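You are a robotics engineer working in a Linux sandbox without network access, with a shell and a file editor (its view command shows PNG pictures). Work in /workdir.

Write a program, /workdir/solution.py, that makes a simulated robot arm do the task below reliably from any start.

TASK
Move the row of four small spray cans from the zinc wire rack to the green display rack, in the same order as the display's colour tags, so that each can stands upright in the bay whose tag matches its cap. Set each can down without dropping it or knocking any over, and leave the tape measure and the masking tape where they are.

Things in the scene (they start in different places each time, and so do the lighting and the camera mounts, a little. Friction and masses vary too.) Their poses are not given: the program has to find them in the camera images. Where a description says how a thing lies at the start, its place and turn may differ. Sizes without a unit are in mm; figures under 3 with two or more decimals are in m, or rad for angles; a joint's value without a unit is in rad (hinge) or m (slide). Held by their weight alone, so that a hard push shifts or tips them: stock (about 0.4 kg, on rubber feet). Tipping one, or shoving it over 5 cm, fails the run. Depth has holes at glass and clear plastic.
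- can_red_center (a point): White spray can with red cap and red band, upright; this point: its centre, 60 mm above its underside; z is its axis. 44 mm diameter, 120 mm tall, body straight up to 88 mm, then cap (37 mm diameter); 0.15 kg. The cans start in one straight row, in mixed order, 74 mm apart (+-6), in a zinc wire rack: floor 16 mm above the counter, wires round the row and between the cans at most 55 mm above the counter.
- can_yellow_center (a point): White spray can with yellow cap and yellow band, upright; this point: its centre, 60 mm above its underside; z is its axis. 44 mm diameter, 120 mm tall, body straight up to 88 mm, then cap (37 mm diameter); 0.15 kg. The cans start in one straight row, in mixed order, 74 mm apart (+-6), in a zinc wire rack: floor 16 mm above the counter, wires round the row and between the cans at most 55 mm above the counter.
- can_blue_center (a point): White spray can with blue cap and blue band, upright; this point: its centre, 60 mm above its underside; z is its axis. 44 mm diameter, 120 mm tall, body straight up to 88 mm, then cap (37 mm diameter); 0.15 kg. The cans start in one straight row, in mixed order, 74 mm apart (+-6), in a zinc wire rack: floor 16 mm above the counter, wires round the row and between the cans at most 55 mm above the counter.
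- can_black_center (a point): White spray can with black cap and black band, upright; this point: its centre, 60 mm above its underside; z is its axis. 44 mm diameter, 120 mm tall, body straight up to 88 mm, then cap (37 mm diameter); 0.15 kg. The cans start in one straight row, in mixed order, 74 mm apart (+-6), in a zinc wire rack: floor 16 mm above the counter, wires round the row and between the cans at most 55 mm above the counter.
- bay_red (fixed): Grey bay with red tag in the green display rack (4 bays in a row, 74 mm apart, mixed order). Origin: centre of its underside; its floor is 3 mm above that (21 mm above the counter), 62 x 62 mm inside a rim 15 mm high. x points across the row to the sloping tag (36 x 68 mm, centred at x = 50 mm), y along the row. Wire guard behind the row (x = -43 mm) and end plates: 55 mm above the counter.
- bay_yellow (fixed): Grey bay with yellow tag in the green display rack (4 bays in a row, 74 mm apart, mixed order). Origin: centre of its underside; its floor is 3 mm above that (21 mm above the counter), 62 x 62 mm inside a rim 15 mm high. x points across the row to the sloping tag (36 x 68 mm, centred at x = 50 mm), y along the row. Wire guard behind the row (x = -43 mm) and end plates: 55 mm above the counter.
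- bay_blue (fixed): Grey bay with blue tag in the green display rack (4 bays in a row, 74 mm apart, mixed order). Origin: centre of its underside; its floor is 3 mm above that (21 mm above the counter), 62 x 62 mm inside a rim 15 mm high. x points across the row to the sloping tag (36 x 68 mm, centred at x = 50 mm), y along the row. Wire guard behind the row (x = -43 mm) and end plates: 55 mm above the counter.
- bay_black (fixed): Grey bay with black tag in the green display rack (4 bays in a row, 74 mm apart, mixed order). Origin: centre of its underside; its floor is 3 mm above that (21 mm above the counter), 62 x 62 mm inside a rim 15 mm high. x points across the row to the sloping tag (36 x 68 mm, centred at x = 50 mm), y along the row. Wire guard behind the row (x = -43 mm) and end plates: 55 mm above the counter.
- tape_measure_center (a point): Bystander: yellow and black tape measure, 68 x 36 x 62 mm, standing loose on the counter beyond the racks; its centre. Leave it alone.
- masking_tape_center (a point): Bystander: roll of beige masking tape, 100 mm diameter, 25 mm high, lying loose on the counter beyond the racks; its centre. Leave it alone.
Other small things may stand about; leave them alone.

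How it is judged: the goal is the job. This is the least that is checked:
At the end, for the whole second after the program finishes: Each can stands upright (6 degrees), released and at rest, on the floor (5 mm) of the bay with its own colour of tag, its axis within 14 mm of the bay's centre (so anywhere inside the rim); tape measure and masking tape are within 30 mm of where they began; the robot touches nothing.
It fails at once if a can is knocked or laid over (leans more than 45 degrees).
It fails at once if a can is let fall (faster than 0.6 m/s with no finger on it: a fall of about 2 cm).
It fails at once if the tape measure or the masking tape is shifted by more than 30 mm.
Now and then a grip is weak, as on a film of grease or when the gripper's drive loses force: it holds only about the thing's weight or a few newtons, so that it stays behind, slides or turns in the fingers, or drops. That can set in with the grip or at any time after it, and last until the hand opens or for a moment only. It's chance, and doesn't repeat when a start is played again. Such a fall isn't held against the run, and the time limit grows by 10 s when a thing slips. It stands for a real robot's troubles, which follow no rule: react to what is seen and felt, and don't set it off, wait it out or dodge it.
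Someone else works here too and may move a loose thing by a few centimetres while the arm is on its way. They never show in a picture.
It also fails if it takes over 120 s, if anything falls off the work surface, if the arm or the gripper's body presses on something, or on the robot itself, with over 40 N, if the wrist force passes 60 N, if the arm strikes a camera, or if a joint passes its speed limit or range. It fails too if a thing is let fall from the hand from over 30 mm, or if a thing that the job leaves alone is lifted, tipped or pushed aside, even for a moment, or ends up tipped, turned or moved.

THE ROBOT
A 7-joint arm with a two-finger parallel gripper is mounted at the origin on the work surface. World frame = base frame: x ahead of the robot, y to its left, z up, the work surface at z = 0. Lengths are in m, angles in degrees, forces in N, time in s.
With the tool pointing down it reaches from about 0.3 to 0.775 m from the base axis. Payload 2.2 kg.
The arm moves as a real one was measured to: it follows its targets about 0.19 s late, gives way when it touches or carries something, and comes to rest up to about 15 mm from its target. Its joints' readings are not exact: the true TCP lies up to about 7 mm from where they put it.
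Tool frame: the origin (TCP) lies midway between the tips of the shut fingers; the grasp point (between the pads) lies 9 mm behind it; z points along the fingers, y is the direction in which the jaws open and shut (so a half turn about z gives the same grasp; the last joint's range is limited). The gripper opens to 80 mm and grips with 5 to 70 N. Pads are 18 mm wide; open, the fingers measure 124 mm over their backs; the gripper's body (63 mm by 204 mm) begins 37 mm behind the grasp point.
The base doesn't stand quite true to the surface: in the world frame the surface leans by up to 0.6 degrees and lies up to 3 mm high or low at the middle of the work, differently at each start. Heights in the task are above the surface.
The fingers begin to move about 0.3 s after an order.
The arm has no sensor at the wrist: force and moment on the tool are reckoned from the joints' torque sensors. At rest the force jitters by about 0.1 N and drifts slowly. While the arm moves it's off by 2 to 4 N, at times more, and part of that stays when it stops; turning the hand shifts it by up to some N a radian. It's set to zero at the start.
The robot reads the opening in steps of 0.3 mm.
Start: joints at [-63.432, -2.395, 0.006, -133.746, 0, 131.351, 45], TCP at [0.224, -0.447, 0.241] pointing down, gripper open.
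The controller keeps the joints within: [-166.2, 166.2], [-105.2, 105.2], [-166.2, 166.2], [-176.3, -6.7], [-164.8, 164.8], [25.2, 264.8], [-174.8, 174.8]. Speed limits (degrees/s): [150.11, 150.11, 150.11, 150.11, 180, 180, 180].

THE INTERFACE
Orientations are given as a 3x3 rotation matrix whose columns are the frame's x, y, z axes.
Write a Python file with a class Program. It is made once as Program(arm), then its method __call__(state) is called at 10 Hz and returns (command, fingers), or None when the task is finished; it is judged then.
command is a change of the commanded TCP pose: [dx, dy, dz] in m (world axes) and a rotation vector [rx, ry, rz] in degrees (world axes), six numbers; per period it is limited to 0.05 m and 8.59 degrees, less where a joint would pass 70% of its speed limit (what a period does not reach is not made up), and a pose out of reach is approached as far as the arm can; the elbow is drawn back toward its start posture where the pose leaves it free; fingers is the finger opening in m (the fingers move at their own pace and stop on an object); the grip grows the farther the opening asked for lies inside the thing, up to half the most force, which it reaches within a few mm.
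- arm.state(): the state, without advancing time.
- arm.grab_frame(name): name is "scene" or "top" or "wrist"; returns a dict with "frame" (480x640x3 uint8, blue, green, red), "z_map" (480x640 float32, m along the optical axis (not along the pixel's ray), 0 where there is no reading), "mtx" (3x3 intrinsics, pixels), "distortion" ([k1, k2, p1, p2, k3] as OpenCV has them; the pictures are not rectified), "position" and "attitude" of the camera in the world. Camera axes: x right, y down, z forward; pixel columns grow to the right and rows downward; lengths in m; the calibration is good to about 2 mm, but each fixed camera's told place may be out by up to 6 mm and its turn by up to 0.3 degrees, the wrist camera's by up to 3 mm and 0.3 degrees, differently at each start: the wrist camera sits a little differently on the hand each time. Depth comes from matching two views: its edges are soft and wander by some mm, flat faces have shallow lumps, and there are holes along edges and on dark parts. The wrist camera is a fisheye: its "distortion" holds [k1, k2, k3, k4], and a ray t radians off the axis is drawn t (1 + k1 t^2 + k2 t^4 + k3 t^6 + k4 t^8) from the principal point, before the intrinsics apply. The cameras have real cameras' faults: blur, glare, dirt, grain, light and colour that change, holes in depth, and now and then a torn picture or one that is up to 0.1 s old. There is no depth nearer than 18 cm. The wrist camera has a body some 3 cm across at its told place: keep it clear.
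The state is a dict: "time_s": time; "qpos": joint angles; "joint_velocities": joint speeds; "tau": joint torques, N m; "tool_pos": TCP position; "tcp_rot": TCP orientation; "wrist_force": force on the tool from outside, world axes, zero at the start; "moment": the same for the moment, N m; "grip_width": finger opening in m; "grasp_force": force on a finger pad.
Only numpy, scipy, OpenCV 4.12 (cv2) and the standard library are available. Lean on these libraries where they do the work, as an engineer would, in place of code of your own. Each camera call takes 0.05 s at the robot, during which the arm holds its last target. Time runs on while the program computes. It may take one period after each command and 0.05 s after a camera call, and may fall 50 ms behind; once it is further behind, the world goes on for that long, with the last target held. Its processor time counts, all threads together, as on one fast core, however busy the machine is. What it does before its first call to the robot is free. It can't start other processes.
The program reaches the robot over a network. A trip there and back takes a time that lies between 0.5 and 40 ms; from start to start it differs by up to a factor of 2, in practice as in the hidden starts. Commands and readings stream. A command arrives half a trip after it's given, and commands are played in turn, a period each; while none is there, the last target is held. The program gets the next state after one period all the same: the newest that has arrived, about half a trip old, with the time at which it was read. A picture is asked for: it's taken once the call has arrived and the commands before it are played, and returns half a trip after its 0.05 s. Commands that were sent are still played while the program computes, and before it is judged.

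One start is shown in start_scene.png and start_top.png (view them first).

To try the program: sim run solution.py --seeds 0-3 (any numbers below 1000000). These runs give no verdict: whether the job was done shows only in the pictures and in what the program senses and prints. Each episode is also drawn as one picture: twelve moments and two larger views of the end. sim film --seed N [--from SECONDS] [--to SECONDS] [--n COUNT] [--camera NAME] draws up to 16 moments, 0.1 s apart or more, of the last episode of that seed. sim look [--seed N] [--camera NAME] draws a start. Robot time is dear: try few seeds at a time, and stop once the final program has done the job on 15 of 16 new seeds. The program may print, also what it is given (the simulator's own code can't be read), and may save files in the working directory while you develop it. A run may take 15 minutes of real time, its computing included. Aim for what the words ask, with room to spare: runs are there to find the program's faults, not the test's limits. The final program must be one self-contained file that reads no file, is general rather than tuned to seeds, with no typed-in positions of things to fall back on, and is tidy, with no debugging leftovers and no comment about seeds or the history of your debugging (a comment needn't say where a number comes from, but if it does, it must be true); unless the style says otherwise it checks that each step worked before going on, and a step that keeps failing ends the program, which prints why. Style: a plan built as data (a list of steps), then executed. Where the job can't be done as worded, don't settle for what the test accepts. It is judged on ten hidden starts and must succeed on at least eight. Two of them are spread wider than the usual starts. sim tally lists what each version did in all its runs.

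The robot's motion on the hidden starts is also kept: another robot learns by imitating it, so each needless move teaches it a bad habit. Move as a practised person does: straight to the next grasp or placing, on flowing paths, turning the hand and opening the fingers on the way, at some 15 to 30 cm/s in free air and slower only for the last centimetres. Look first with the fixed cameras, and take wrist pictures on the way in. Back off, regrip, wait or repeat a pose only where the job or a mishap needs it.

View /workdir/start_scene.png

View /workdir/start_top.png

```bash
cd /workdir; ls -la; sim --help; sim run --help; sim look --help; sim film --help; nproc; python3 -c "import matplotlib; print('mpl')"
```

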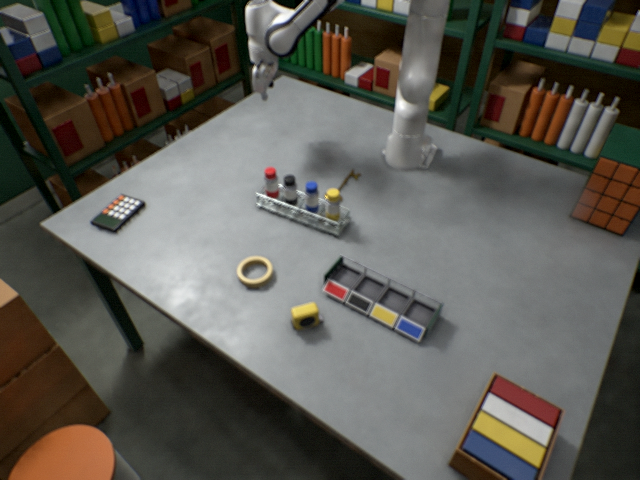

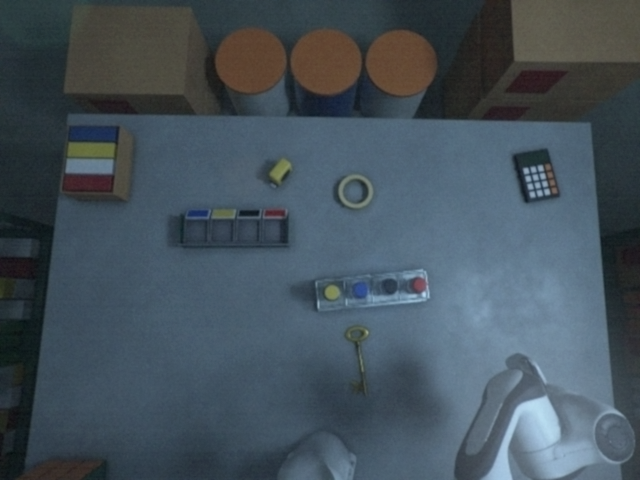

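```text
total 800
drwxr-xr-x  3 agent agent   4096 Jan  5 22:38 .
drwxr-xr-x 23 root  root    4096 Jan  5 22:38 ..
drwxr-xr-x  2 agent agent   4096 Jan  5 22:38 pics
-rw-r--r--  1 agent agent 467765 Jan  1  1970 start_scene.png
-rw-r--r--  1 agent agent 334984 Jan  1  1970 start_top.png
usage: sim [-h] {run,look,film,tally} ...

positional arguments:
  {run,look,film,tally}

options:
  -h, --help            show this help message and exit
usage: sim run [-h] [--seeds SEEDS] [--film] program

positional arguments:
  program

options:
  -h, --help     show this help message and exit
  --seeds SEEDS
  --film
usage: sim look [-h] [--seed SEED] [--camera CAMERA]

options:
  -h, --help       show this help message and exit
  --seed SEED
  --camera CAMERA
usage: sim film [-h] [--seed SEED] [--from START] [--to STOP] [--n N]
                [--camera CAMERA]

options:
  -h, --help       show this help message and exit
  --seed SEED
  --from START
  --to STOP
  --n N
  --camera CAMERA
4
Traceback (most recent call last):
  File "<string>", line 1, in <module>
    import matplotlib; print('mpl')
    ^^^^^^^^^^^^^^^^^
ModuleNotFoundError: No module named 'matplotlib'
```

```bash
cd /workdir; mkdir -p data; cat > grab.py <<'E'
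import numpy as np, pickle, time, os
class Program:
    def __init__(s, arm): s.arm=arm
    def __call__(s, st):
        d={'state':st}
        for n in ('top','scene','wrist'):
            d[n]=[s.arm.grab_frame(n) for _ in range(3 if n!='wrist' else 1)]
        tag='%.5f'%d['top'][0]['position'][0]
        pickle.dump(d,open('data/s_%s.pkl'%tag,'wb'))
        print(tag)
        return None
E
time sim run grab.py --seeds 0-7; ls data pics
```

```text
seed 0: ran (1.79 s)
  peaks (forces smoothed over 0.04 s; joint_speed as a share of its limit): {'wrist_N': 0.09, 'joint_speed': 0.0}
  printed:
    0.39791
seed 1: ran (1.85 s)
  peaks (forces smoothed over 0.04 s; joint_speed as a share of its limit): {'wrist_N': 0.04, 'joint_speed': 0.0}
  printed:
    0.40702
seed 2: ran (1.84 s)
  peaks (forces smoothed over 0.04 s; joint_speed as a share of its limit): {'wrist_N': 0.06, 'joint_speed': 0.0}
  printed:
    0.39276
seed 3: ran (1.78 s)
  peaks (forces smoothed over 0.04 s; joint_speed as a share of its limit): {'wrist_N': 0.06, 'joint_speed': 0.0}
  printed:
    0.41153
seed 4: ran (1.8 s)
  peaks (forces smoothed over 0.04 s; joint_speed as a share of its limit): {'wrist_N': 0.07, 'joint_speed': 0.0}
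  printed:
    0.42097
seed 5: ran (1.82 s)
  peaks (forces smoothed over 0.04 s; joint_speed as a share of its limit): {'wrist_N': 0.06, 'joint_speed': 0.0}
  printed:
    0.40113
seed 6: ran (1.84 s)
  peaks (forces smoothed over 0.04 s; joint_speed as a share of its limit): {'wrist_N': 0.06, 'joint_speed': 0.0}
  printed:
    0.40128
seed 7: ran (1.81 s)
  peaks (forces smoothed over 0.04 s; joint_speed as a share of its limit): {'wrist_N': 0.1, 'joint_speed': 0.0}
  printed:
    0.37625
8 run
data:
s_0.37625.pkl
s_0.39276.pkl
s_0.39791.pkl
s_0.40113.pkl
s_0.40128.pkl
s_0.40702.pkl
s_0.41153.pkl
s_0.42097.pkl

pics:

real	0m17.606s
user	0m0.029s
sys	0m0.011s
```

```bash
cd /workdir; i=0; for t in 0.39791 0.40702 0.39276 0.41153 0.42097 0.40113 0.40128 0.37625; do mv data/s_$t.pkl data/s$i.pkl; i=$((i+1)); done
cat > v.py <<'E'
import pickle,numpy as np,cv2
np.set_printoptions(precision=4,suppress=True)
D=[pickle.load(open(f'data/s{i}.pkl','rb')) for i in range(8)]
print(D[0]['state'])
for d in D[:2]:
  for n in ('top','scene','wrist'):
    f=d[n][0]; print(n,{k:v for k,v in f.items() if k not in('frame','z_map')})
  s=d['state'];f=d['wrist'][0]
  R=np.array(s['tcp_rot']);print(R.T@(np.array(f['position'])-s['tool_pos']),R.T@np.array(f['attitude']))
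for n in ('top','scene'):
  ims=[d[n][0]['frame'] for d in D]+[D[0]['wrist'][0]['frame']]
  cv2.imwrite(f'pics/{n}s.png',np.vstack([np.hstack(ims[i:i+3]) for i in (0,3,6)]))
E
python3 v.py
```

View /workdir/pics/tops.png

View /workdir/pics/scenes.png

```text
{'time_s': 0.0, 'qpos': array([ -63.4327,   -2.3603,    0.0067, -133.895 ,   -0.    ,  131.3311,
         45.0011]), 'joint_velocities': array([-0.0624, -0.0455, -0.0605,  0.0057,  0.031 ,  0.0801,  0.014 ]), 'tau': array([ -0.1276, -26.9374,  -0.0764,  21.2082,   0.4631,   2.4147,
         0.0767]), 'tool_pos': array([ 0.2231, -0.4461,  0.2398]), 'tcp_rot': array([[ 0.4473, -0.8944, -0.0016],
       [-0.8944, -0.4473,  0.0032],
       [-0.0036,  0.    , -1.    ]]), 'wrist_force': array([0., 0., 0.]), 'moment': array([-0.004 , -0.0026, -0.006 ]), 'grasp_force': 0.0, 'grip_width': 0.080366}
top {'mtx': array([[425.88,   0.  , 319.5 ],
       [  0.  , 425.88, 239.5 ],
       [  0.  ,   0.  ,   1.  ]]), 'distortion': array([-0.05,  0.06,  0.  ,  0.  ,  0.  ]), 'position': array([0.3979, 0.0054, 1.2231]), 'attitude': array([[ 0.0109, -0.9866,  0.1626],
       [-0.9999, -0.01  ,  0.0068],
       [-0.0051, -0.1626, -0.9867]])}
scene {'mtx': array([[460.7467,   0.    , 322.04  ],
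       [  0.    , 460.8867, 240.0533],
       [  0.    ,   0.    ,   1.    ]]), 'distortion': array([0., 0., 0., 0., 0.]), 'position': array([1.3397, 0.5623, 1.0195]), 'attitude': array([[-0.5958,  0.564 , -0.5718],
       [ 0.8031,  0.4289, -0.4137],
       [ 0.012 , -0.7057, -0.7085]])}
wrist {'mtx': array([[419.3,   0. , 319.5],
       [  0. , 419. , 239.5],
       [  0. ,   0. ,   1. ]]), 'distortion': array([-0.012,  0.   ,  0.   ,  0.   ]), 'position': array([ 0.2554, -0.5067,  0.3318]), 'attitude': array([[-0.8945, -0.4234, -0.1436],
       [-0.4471,  0.8472,  0.287 ],
       [ 0.0001,  0.3209, -0.9471]])}
[ 0.0683 -0.0017 -0.0923] [[-0.0003 -0.9482 -0.3176]
 [ 1.     -0.0003  0.    ]
 [-0.0001 -0.3176  0.9482]]
top {'mtx': array([[425.88,   0.  , 319.5 ],
       [  0.  , 425.88, 239.5 ],
       [  0.  ,   0.  ,   1.  ]]), 'distortion': array([-0.05,  0.06,  0.  ,  0.  ,  0.  ]), 'position': array([0.407 , 0.0335, 1.2038]), 'attitude': array([[ 0.0144, -0.9871,  0.1596],
       [-0.9995, -0.0185, -0.0244],
       [ 0.0271, -0.1592, -0.9869]])}
scene {'mtx': array([[460.7467,   0.    , 322.04  ],
       [  0.    , 460.8867, 240.0533],
       [  0.    ,   0.    ,   1.    ]]), 'distortion': array([0., 0., 0., 0., 0.]), 'position': array([1.332 , 0.5892, 1.0078]), 'attitude': array([[-0.6155,  0.5661, -0.5484],
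       [ 0.7881,  0.433 , -0.4375],
       [-0.0102, -0.7015, -0.7126]])}
wrist {'mtx': array([[419.3,   0. , 319.5],
       [  0. , 419. , 239.5],
       [  0. ,   0. ,   1. ]]), 'distortion': array([-0.012,  0.   ,  0.   ,  0.   ]), 'position': array([ 0.2554, -0.5067,  0.3318]), 'attitude': array([[-0.8945, -0.4234, -0.1436],
       [-0.4471,  0.8472,  0.287 ],
       [ 0.0001,  0.3209, -0.9471]])}
[ 0.0683 -0.0017 -0.0923] [[-0.0003 -0.9482 -0.3176]
 [ 1.     -0.0003  0.    ]
 [-0.0001 -0.3176  0.9482]]
```

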